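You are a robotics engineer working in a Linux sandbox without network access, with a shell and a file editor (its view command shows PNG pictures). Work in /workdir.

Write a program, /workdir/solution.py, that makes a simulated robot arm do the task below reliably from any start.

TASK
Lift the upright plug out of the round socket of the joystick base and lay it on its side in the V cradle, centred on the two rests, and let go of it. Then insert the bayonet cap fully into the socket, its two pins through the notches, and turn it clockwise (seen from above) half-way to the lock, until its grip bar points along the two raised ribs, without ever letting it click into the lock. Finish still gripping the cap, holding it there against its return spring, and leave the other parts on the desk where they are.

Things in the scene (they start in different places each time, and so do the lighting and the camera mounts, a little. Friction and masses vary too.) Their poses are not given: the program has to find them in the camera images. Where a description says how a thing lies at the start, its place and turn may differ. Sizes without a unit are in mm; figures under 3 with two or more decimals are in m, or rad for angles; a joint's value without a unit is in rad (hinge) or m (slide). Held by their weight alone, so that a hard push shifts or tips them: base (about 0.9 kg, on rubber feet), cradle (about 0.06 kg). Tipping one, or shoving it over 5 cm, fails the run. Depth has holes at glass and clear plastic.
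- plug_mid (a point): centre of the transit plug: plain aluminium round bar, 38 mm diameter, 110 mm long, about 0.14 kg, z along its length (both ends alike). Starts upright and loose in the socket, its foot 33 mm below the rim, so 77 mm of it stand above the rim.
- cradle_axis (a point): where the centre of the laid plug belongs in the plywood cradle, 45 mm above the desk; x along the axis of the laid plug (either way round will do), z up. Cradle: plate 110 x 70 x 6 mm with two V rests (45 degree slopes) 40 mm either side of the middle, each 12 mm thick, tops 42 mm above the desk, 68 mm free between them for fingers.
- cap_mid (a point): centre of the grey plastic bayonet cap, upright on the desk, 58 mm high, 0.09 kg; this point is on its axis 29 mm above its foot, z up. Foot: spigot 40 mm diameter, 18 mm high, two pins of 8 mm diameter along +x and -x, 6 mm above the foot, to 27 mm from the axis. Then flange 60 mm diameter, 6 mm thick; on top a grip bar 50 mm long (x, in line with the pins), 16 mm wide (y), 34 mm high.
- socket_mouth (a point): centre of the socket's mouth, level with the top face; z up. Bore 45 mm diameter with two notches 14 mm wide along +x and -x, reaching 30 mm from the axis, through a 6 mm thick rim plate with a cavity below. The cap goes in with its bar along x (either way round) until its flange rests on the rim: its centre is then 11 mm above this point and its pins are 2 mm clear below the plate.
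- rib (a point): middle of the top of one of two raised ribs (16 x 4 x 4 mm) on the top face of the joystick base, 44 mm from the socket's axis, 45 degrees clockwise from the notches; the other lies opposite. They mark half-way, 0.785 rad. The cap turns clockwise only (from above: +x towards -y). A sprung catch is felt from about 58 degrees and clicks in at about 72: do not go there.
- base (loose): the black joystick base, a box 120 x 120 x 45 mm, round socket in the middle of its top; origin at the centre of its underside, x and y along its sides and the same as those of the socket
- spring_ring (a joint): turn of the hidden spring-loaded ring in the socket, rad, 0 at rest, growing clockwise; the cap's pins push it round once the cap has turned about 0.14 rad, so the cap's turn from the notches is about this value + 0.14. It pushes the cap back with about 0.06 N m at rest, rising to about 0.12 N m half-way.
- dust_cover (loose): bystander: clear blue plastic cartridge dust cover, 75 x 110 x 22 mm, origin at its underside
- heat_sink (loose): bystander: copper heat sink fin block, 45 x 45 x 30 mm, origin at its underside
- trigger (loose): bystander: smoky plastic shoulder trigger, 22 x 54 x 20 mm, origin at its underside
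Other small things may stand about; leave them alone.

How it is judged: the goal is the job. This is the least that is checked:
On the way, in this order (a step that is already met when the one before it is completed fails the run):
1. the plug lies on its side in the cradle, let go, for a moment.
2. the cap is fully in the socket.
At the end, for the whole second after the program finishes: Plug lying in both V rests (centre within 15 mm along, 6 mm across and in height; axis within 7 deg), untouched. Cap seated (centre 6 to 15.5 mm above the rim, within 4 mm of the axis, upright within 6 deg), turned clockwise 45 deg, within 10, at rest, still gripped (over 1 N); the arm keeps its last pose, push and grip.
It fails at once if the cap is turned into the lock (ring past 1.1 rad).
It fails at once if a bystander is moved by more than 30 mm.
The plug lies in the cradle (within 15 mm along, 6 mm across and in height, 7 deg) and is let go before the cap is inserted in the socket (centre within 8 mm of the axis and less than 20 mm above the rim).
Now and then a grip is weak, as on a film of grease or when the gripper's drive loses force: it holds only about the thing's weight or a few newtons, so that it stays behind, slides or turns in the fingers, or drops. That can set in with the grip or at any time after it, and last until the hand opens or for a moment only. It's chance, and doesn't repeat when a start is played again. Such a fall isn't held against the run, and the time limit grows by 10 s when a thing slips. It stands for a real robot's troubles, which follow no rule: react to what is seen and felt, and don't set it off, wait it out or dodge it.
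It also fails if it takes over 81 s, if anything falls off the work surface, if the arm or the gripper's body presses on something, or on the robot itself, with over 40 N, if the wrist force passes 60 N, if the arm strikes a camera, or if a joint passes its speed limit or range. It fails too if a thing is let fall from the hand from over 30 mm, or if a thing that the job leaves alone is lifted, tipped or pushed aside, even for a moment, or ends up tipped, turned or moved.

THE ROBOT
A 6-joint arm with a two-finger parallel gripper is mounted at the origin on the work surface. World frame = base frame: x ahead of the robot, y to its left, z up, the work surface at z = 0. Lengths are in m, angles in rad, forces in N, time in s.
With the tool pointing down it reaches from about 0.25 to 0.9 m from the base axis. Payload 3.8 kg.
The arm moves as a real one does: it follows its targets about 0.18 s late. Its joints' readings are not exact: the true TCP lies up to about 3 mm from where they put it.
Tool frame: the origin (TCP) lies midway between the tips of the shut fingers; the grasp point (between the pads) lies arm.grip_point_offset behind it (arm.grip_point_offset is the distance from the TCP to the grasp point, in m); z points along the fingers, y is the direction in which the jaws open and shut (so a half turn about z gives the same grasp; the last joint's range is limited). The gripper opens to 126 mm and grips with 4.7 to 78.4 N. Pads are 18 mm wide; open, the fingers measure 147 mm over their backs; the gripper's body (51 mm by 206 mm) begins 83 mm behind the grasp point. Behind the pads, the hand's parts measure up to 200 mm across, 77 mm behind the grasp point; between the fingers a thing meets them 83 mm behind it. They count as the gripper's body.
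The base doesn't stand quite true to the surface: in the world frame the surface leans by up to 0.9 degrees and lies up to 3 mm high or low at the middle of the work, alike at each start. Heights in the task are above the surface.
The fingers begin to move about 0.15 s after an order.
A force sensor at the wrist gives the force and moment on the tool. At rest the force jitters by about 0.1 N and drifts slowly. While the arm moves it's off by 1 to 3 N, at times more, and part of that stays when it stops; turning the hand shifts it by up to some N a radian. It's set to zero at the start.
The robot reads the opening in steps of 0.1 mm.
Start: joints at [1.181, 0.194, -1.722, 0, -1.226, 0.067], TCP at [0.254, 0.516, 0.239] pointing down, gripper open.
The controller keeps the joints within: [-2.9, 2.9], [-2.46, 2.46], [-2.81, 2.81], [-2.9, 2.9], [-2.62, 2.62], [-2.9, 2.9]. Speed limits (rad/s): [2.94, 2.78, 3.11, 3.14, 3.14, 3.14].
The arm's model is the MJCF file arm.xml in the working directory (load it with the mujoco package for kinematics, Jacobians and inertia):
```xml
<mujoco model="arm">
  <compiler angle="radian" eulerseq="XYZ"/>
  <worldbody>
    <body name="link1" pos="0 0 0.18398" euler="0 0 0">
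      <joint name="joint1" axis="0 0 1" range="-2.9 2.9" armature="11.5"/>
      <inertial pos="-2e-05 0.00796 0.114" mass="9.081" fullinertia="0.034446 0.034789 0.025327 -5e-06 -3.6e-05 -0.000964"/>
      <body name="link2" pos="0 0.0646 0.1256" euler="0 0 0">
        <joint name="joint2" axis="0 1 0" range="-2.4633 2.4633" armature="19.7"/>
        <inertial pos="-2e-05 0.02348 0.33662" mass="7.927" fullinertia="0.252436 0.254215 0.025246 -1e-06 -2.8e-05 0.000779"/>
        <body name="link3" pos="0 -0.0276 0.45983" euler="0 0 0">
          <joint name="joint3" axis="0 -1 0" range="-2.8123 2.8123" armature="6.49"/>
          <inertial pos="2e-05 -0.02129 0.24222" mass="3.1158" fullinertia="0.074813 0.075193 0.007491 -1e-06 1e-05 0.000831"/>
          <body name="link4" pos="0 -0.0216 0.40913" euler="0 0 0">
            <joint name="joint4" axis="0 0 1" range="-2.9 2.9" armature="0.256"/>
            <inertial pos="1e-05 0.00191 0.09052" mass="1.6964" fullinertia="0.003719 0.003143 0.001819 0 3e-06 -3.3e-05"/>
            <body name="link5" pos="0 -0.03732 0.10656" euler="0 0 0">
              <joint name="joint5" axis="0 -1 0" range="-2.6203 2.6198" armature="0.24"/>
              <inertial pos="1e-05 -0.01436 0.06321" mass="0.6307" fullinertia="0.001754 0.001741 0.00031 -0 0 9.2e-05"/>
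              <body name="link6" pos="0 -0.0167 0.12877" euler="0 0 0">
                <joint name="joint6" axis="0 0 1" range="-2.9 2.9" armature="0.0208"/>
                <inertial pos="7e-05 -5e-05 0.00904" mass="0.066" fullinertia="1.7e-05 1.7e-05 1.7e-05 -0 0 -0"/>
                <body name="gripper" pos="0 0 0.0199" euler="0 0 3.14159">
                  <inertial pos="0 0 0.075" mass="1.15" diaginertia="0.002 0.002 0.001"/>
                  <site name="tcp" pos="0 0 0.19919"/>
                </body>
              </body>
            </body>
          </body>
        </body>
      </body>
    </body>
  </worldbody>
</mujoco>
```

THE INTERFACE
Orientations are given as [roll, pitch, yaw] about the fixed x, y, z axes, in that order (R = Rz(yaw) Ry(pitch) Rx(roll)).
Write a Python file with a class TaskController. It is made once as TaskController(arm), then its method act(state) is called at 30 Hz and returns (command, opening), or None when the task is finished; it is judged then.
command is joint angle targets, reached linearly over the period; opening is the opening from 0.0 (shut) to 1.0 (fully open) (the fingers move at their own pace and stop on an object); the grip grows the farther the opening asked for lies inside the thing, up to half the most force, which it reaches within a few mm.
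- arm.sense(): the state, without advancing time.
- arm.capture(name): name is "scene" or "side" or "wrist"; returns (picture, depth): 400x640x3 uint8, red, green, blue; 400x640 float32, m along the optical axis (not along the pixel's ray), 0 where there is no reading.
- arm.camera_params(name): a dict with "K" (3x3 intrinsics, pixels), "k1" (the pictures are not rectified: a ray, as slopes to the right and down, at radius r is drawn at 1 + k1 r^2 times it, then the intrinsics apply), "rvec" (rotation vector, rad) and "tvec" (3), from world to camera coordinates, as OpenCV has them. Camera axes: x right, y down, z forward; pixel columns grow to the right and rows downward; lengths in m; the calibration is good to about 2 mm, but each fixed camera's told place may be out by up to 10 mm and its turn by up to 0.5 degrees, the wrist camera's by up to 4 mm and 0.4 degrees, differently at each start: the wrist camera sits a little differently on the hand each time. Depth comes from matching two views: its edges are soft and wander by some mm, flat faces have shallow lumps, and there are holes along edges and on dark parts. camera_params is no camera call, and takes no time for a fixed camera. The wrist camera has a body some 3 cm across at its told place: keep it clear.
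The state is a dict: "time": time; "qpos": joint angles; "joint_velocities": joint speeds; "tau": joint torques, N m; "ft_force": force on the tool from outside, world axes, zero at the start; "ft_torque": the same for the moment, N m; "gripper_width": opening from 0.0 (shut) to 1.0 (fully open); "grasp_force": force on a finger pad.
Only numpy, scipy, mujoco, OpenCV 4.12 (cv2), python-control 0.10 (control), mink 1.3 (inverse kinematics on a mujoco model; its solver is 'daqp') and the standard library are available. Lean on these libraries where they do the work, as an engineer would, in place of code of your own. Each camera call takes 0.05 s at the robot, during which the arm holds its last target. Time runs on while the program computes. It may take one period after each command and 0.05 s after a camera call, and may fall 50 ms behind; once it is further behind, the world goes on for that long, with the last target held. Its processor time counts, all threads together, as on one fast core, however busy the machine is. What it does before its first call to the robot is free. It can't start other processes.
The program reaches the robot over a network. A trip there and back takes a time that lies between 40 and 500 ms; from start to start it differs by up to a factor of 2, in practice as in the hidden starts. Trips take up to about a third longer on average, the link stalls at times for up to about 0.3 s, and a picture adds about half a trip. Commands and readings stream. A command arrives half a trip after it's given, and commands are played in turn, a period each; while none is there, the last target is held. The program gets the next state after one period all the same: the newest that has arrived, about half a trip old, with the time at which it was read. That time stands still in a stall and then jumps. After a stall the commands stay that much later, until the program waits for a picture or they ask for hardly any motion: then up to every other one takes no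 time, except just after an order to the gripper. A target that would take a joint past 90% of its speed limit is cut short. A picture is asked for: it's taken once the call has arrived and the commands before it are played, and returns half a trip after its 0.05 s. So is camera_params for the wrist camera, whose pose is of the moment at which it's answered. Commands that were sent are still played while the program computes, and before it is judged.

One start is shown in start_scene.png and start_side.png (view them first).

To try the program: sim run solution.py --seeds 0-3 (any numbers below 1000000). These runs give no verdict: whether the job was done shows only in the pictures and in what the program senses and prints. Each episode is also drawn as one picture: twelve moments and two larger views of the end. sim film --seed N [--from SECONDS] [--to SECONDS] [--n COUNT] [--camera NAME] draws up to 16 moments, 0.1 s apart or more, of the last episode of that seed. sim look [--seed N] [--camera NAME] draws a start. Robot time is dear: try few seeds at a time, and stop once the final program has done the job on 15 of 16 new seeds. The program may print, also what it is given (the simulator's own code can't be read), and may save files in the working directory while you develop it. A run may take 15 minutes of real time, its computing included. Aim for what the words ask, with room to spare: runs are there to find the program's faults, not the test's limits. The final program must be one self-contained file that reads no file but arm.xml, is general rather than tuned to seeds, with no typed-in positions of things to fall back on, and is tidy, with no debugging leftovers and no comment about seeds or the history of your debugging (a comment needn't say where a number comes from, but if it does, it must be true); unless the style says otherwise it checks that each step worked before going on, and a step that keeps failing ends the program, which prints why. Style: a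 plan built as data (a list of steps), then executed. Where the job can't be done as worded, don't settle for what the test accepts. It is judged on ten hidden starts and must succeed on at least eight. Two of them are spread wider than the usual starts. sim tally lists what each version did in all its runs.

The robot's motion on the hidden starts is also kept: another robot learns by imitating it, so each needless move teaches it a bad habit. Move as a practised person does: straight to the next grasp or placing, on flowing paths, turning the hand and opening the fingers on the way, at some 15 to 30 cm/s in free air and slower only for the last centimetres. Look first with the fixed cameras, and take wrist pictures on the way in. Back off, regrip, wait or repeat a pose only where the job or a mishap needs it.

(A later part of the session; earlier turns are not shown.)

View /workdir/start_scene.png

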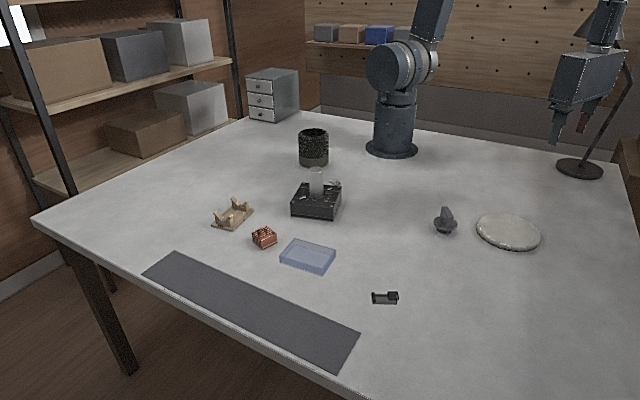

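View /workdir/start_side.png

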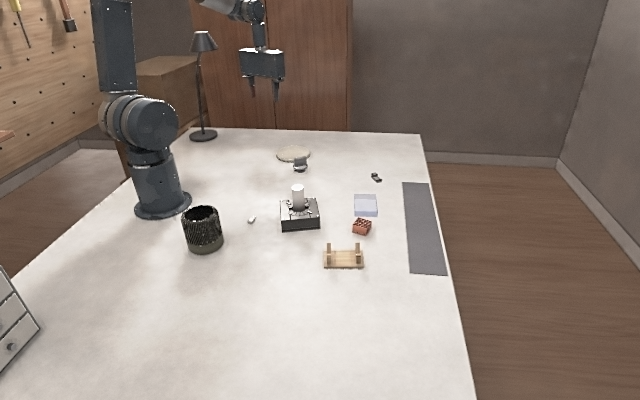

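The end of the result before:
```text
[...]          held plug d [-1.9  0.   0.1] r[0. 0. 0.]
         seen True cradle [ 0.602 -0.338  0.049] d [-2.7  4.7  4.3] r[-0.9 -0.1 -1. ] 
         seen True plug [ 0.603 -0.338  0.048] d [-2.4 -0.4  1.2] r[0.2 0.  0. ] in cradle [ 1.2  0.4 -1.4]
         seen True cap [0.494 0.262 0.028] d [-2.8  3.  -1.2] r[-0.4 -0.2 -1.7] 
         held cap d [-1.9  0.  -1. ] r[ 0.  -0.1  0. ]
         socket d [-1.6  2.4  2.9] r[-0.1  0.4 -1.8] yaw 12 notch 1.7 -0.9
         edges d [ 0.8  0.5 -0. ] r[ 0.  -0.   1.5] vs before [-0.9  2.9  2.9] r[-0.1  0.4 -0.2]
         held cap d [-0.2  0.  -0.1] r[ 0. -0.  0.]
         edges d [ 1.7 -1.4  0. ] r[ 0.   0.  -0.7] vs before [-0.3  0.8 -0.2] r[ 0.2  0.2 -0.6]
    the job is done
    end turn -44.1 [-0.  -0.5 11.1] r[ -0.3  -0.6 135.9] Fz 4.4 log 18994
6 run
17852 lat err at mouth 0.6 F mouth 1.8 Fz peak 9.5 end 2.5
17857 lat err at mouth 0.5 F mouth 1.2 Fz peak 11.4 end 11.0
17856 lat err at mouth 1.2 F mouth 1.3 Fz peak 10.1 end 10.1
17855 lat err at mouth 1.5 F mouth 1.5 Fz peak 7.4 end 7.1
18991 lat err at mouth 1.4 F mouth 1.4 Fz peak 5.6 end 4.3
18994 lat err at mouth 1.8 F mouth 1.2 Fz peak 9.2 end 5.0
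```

```bash
cd /workdir; head -30 out.txt | grep done; python show.py 17852 19.5 34 5; sim film --seed 3 --from 19.5 --to 35 --n 16 --camera wrist
```

```text
      0.6 s  done: survey the desk
      3.8 s  done: approach the plug
      5.3 s  done: grip the plug
      8.3 s  done: carry the plug to the cradle
     10.3 s  done: lay the plug
     13.6 s  done: approach the cap
     15.4 s  done: grip the cap
     18.3 s  done: carry the cap to the socket
     22.2 s  done: insert the cap
     23.4 s  done: secure the grip
     26.8 s  done: turn the cap back
     28.0 s  done: grip the cap afresh
19.56 [510.3 -73.6  65.4] [510.5 -73.4  74. ] o 4.0 w 15.8 g 19.6 [ 1.  -1.7 -1.2] [-0.04 -0.01 -0.02]
19.73 [510.2 -73.6  60.8] [510.4 -73.4  69.9] o 4.0 w 15.8 g 19.6 [ 0.7 -1.7 -0.7] [-0.03 -0.02 -0.01]
19.89 [510.2 -73.6  58.8] [510.3 -73.4  65. ] o 4.0 w 15.8 g 19.6 [ 0.7 -1.4 -0.9] [ 0.02 -0.01 -0.01]
20.06 [510.2 -73.6  58.7] [510.2 -73.8  60.9] o 4.0 w 15.8 g 19.6 [ 0.4 -2.5 -0.4] [-0.33 -0.09 -0.01]
20.23 [510.2 -73.6  58.7] [510.5 -73.8  59.3] o 4.0 w 15.8 g 19.6 [ 0.9 -3.1  0.9] [-0.48 -0.13 -0.02]
20.39 [510.2 -73.6  58.7] [510.5 -73.8  59.1] o 4.0 w 15.8 g 19.6 [ 0.4 -3.6  1.2] [-0.49 -0.09 -0.02]
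20.56 [510.2 -73.6  58.4] [510.4 -73.8  59. ] o 4.0 w 15.8 g 19.6 [ 0.5 -3.4  1.1] [-0.56 -0.11 -0.02]
20.73 [510.2 -73.6  57.8] [510.3 -73.8  58.8] o 4.0 w 15.8 g 19.6 [ 0.4 -3.7  1.4] [-0.59 -0.11 -0.02]
20.89 [510.2 -73.6  57.1] [510.2 -73.8  58.4] o 4.0 w 15.8 g 19.6 [ 0.5 -3.9  1.4] [-0.6  -0.07 -0.01]
21.06 [510.2 -73.6  56.5] [510.2 -73.8  57.8] o 4.0 w 15.8 g 19.6 [ 0.4 -3.9  1. ] [-0.62 -0.05 -0.02]
21.23 [510.2 -73.6  55.9] [510.2 -73.8  57.1] o 4.0 w 15.8 g 19.6 [ 0.3 -3.6  1.6] [-0.64 -0.04 -0.02]
21.39 [510.2 -73.6  55.8] [510.2 -73.8  56.5] o 4.0 w 15.8 g 19.6 [ 0.6 -4.1  1.5] [-0.65 -0.05 -0.01]
21.56 [510.2 -73.6  55.7] [510.2 -73.8  56. ] o 4.0 w 15.8 g 19.6 [ 0.5 -3.9  1.5] [-0.66 -0.05 -0.02]
21.73 [510.2 -73.6  55.7] [510.2 -73.8  55.8] o 4.0 w 15.8 g 19.6 [ 0.7 -4.1  1.6] [-0.65 -0.04 -0.01]
21.88 [510.2 -73.6  55.7] [510.2 -73.8  55.8] o 4.0 w 15.8 g 19.6 [ 0.8 -4.1  1.5] [-0.65 -0.04 -0.02]
22.28 [510.2 -73.6  55.7] [510.2 -73.8  55.8] o 40.0 w 15.8 g 19.6 [ 0.5 -3.9  1.6] [-0.64 -0.01 -0.01]
22.45 [510.2 -73.6  55.7] [510.2 -73.8  55.8] o 40.0 w 15.8 g 19.6 [ 0.3 -4.1  1.6] [-0.63 -0.01 -0.02]
22.62 [510.4 -73.6  56.2] [510.2 -73.8  55.8] o 40.0 w 36.4 g 0.0 [ 0.7 -1.9 -0. ] [-0.03 -0.01 -0.01]
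22.78 [511.5 -73.7  58.5] [510.2 -73.7  55.8] o 40.0 w 39.8 g 0.0 [ 0.7 -2.  -0. ] [-0.03 -0.01 -0.02]
22.95 [511.9 -73.7  59.3] [510.2 -73.7  55.8] o 40.0 w 40.0 g 0.0 [ 0.6 -1.9  0. ] [-0.03 -0.01 -0.02]
23.12 [511.9 -73.7  59.3] [510.1 -73.7  55.7] o 4.0 w 40.0 g 0.0 [ 1.6 -1.8 -0.6] [-0.04 -0.09 -0.02]
23.27 [511.9 -73.7  59.3] [509.1 -73.7  56.1] o 4.0 w 37.4 g 0.0 [ 0.9 -1.5 -0.5] [-0.02  0.01 -0.02]
23.45 [511.9 -73.7  59.3] [510.8 -73.8  57.4] o 4.0 w 15.7 g 39.2 [ 0.5 -1.1 -1.2] [ 0.07  0.03 -0.02]
23.62 [511.9 -73.7  59.3] [510.8 -73.8  57.6] o 4.0 w 15.7 g 39.2 [ 0.8 -1.1 -2.1] [ 0.11 -0.02 -0.01]
23.77 [511.9 -73.7  59.3] [511.  -73.8  57.8] o 4.0 w 15.7 g 39.2 [ 0.4 -0.9 -1.9] [ 0.18  0.05 -0.  ]
23.94 [511.9 -73.7  59.3] [511.6 -73.9  58.9] o 4.0 w 15.7 g 39.2 [ 0.5  0.3 -0.4] [ 0.25  0.03 -0.  ]
24.12 [511.9 -73.7  59.3] [511.8 -73.8  59.2] o 4.0 w 15.7 g 39.2 [ 0.  -0.4 -1.3] [0.24 0.02 0.06]
24.27 [511.9 -73.7  59.3] [511.9 -73.8  59.2] o 4.0 w 15.7 g 39.2 [ 0.4  0.1 -0.9] [ 0.3  -0.06  0.06]
24.45 [511.9 -73.7  59.3] [511.8 -73.8  59.2] o 4.0 w 15.7 g 39.2 [ 0.9 -1.7 -1.6] [ 0.31 -0.15  0.08]
24.62 [511.9 -73.7  59.3] [511.9 -73.8  59.2] o 4.0 w 15.7 g 39.2 [ 1.4 -0.7 -2. ] [ 0.36 -0.19  0.1 ]
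24.78 [511.9 -73.7  59.3] [511.8 -73.9  59.2] o 4.0 w 15.7 g 39.2 [ 0.8 -0.9 -2.2] [ 0.37 -0.2   0.11]
24.95 [511.9 -73.7  59.3] [511.9 -73.8  59.2] o 4.0 w 15.7 g 39.2 [ 1.  -1.  -1.7] [ 0.33 -0.29  0.13]
25.12 [511.9 -73.7  59.3] [511.8 -73.9  59.2] o 4.0 w 15.7 g 39.2 [ 0.8 -1.  -3.1] [ 0.2  -0.26  0.13]
25.51 [511.8 -73.7  59.3] [511.8 -73.9  59.2] o 4.0 w 15.7 g 39.2 [ 0.6 -1.8 -2.5] [ 0.16 -0.23  0.13]
25.68 [511.8 -73.8  59.3] [511.8 -73.9  59.2] o 4.0 w 15.7 g 39.2 [ 0.8 -1.6 -2.8] [ 0.17 -0.23  0.13]
25.84 [511.7 -74.   59.3] [511.8 -73.6  59.2] o 4.0 w 15.7 g 39.2 [-0.7 -3.1 -1.7] [-0.14  0.19  0.09]
26.01 [511.6 -74.1  59.3] [511.8 -73.6  59.4] o 4.0 w 15.7 g 39.2 [ 0.  -2.  -9.6] [-0.01  0.02  0.05]
26.17 [511.5 -74.3  59.3] [511.8 -73.6  59.4] o 4.0 w 15.7 g 39.2 [ 0.9 -2.4 -8.4] [-0.06  0.07  0.02]
26.34 [511.5 -74.5  59.3] [511.9 -73.6  59.5] o 4.0 w 15.7 g 39.2 [-0.2 -3.5 -4.4] [-0.13  0.2   0.05]
26.50 [511.5 -74.7  59.3] [511.9 -73.6  59.5] o 4.0 w 15.7 g 39.2 [-0.9 -3.1 -1.4] [-0.39  0.17  0.04]
26.68 [511.5 -74.8  59.3] [512.  -73.6  59.5] o 4.0 w 15.7 g 39.2 [ 0.3 -1.8 -1.5] [-0.03  0.01 -0.01]
26.84 [511.5 -74.8  59.3] [511.9 -74.   59.5] o 40.0 w 15.7 g 39.2 [ 0.5 -1.8 -1.2] [-0.03  0.01 -0.01]
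27.01 [511.5 -74.8  59.3] [511.9 -74.3  59.5] o 40.0 w 15.7 g 39.2 [ 0.6 -1.7 -1.4] [-0.    0.   -0.01]
27.17 [511.5 -74.8  59.4] [511.9 -74.5  59.5] o 40.0 w 22.0 g 0.0 [ 0.5 -2.1 -0.6] [-0.03 -0.01 -0.01]
27.34 [512.3 -74.8  60.6] [511.8 -74.7  59.5] o 40.0 w 39.3 g 0.0 [ 0.5 -2.  -0.7] [-0.03 -0.01 -0.02]
27.51 [513.1 -74.8  61.7] [512.  -74.7  59.9] o 40.0 w 39.9 g 0.0 [ 0.4 -1.7 -0.7] [-0.03  0.01 -0.01]
27.68 [513.1 -74.8  61.7] [511.4 -74.7  60.4] o 4.0 w 40.0 g 0.0 [ 0.2 -2.2 -0.7] [-0.03  0.01 -0.02]
27.84 [513.1 -74.8  61.7] [513.  -74.8  61.7] o 4.0 w 40.0 g 0.0 [ 0.4 -2.2 -0.7] [-0.03 -0.01 -0.01]
28.01 [513.1 -74.8  61.7] [513.1 -74.8  61.8] o 4.0 w 19.3 g 0.0 [ 0.4 -2.4 -0.6] [-0.04 -0.   -0.03]
28.17 [513.1 -74.8  61.7] [513.  -74.8  61.8] o 4.0 w 15.7 g 39.1 [0.2 0.  0.1] [ 0.5  -0.02 -0.02]
28.33 [513.1 -74.8  61.7] [513.  -74.8  61.8] o 4.0 w 15.7 g 39.1 [ 0.2 -0.2  0. ] [ 0.51 -0.02 -0.03]
28.51 [513.1 -74.8  61.7] [513.  -74.8  61.8] o 4.0 w 15.7 g 39.1 [1.4 2.6 0. ] [ 0.82 -0.19  0.02]
28.68 [513.1 -74.8  61.7] [513.  -74.8  61.8] o 4.0 w 15.7 g 39.1 [ 0.7  1.3 -0.7] [ 0.77 -0.18  0.01]
28.84 [513.1 -74.8  61.7] [513.  -74.7  61.8] o 4.0 w 15.7 g 39.1 [ 0.8  1.1 -0.7] [ 0.76 -0.18  0.02]
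29.01 [513.1 -74.8  61.7] [513.  -74.8  61.8] o 4.0 w 15.7 g 39.1 [ 1.3  0.  -0.3] [ 0.62 -0.04  0.09]
29.18 [513.1 -74.8  61.7] [513.  -74.8  61.8] o 4.0 w 15.7 g 39.1 [ 0.2  0.4 -0.9] [ 0.64 -0.07  0.11]
29.34 [513.1 -74.8  61.7] [513.  -74.8  61.8] o 4.0 w 15.7 g 39.1 [ 0.2 -1.2  1. ] [0.65 0.05 0.13]
29.51 [513.1 -74.8  61.7] [513.  -74.8  61.8] o 4.0 w 15.7 g 39.1 [-1.4 -0.2  0.6] [0.62 0.26 0.14]
29.68 [513.1 -74.8  61.7] [513.  -74.8  61.8] o 4.0 w 15.7 g 39.1 [-1.   0.6  0.8] [0.66 0.34 0.13]
30.07 [513.1 -74.8  61.7] [512.9 -74.8  61.8] o 4.0 w 15.7 g 39.1 [-2.   0.5  1.7] [0.69 0.51 0.13]
30.25 [513.  -74.9  61.7] [513.  -74.8  61.8] o 4.0 w 15.7 g 39.1 [-2.1  0.6  1.7] [0.69 0.51 0.13]
30.42 [512.9 -75.1  61.7] [512.9 -74.8  61.8] o 4.0 w 15.7 g 39.1 [-3.3 -3.   0.5] [0.07 0.84 0.05]
30.58 [512.9 -75.2  61.7] [512.9 -74.8  61.8] o 4.0 w 15.7 g 39.1 [-2.9 -3.5  0.5] [-0.1   0.74  0.05]
30.75 [512.8 -75.3  61.7] [512.9 -74.8  61.8] o 4.0 w 15.7 g 39.1 [-1.6 -4.1 -0.3] [-0.34  0.51  0.04]
30.91 [512.8 -75.4  61.7] [513.  -74.8  61.8] o 4.0 w 15.7 g 39.1 [-0.9 -5.4 -0.8] [-0.64  0.22  0.04]
31.08 [512.8 -75.4  61.7] [513.  -74.8  61.8] o 40.0 w 15.7 g 39.1 [ 0.6 -5.2 -1.2] [-0.71  0.06  0.03]
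31.25 [512.8 -75.4  61.7] [513.1 -74.8  61.8] o 40.0 w 15.7 g 39.1 [ 1.  -3.6 -1.1] [-0.47 -0.27 -0.03]
31.42 [512.8 -75.4  61.6] [513.  -74.8  61.8] o 40.0 w 24.9 g 0.0 [ 0.3 -2.1 -0.4] [-0.03 -0.01 -0.01]
31.57 [513.6 -75.6  60.6] [512.9 -75.3  61.8] o 40.0 w 39.3 g 0.0 [ 0.4 -2.1 -0.4] [-0.03 -0.   -0.01]
31.75 [514.2 -75.7  59.8] [512.9 -75.5  61.8] o 40.0 w 39.9 g 0.0 [ 0.5 -2.2 -0.5] [-0.03 -0.01 -0.01]
31.92 [514.2 -75.7  59.8] [513.9 -75.6  62.4] o 4.0 w 40.0 g 0.0 [ 0.8 -1.9 -1.1] [-0.03 -0.01 -0.01]
32.08 [514.2 -75.7  59.8] [514.3 -75.6  62.1] o 4.0 w 40.0 g 0.0 [ 0.4 -2.1 -0.8] [-0.03 -0.01 -0.01]
32.25 [514.2 -75.7  59.8] [513.5 -75.5  60.5] o 4.0 w 17.5 g 1.9 [0.6 0.3 1.6] [ 0.63 -0.08 -0.03]
32.42 [514.2 -75.7  59.8] [513.5 -75.5  60.4] o 4.0 w 15.7 g 39.1 [-0.4  2.8  8. ] [ 0.91  0.16 -0.03]
32.58 [514.2 -75.7  59.8] [513.5 -75.5  60.3] o 4.0 w 15.7 g 39.1 [-0.4  2.8  7.7] [ 0.9   0.17 -0.04]
32.75 [514.2 -75.7  59.8] [514.1 -75.6  60.4] o 4.0 w 15.7 g 39.2 [0.5 3.2 8.3] [ 0.95 -0.04  0.03]
32.91 [514.2 -75.8  59.8] [514.4 -75.6  60.5] o 4.0 w 15.7 g 39.2 [0.3 1.4 3. ] [ 0.85 -0.01  0.12]
33.08 [514.2 -75.8  59.8] [514.4 -75.6  60.4] o 4.0 w 15.7 g 39.2 [0.4 1.9 2.6] [ 0.9  -0.08  0.14]
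33.25 [514.2 -75.8  59.8] [514.3 -75.6  60.4] o 4.0 w 15.7 g 39.2 [0.4 1.2 2.1] [ 0.76 -0.02  0.14]
33.42 [514.2 -75.8  59.8] [514.3 -75.6  60.4] o 4.0 w 15.7 g 39.2 [ 0.1 -0.   2.3] [0.75 0.05 0.16]
33.58 [514.2 -75.8  59.8] [514.3 -75.6  60.4] o 4.0 w 15.7 g 39.2 [-1.  -0.1  2.6] [0.64 0.28 0.15]
33.74 [514.2 -75.8  59.8] [514.2 -75.6  60.4] o 4.0 w 15.7 g 39.2 [-1.6  0.1  2.5] [0.51 0.47 0.15]
33.92 [514.2 -75.8  59.8] [514.2 -75.6  60.4] o 4.0 w 15.7 g 39.2 [-2.8 -0.7  1.8] [0.4  0.64 0.15]
picture: /workdir/pics/part_0_3.png
```

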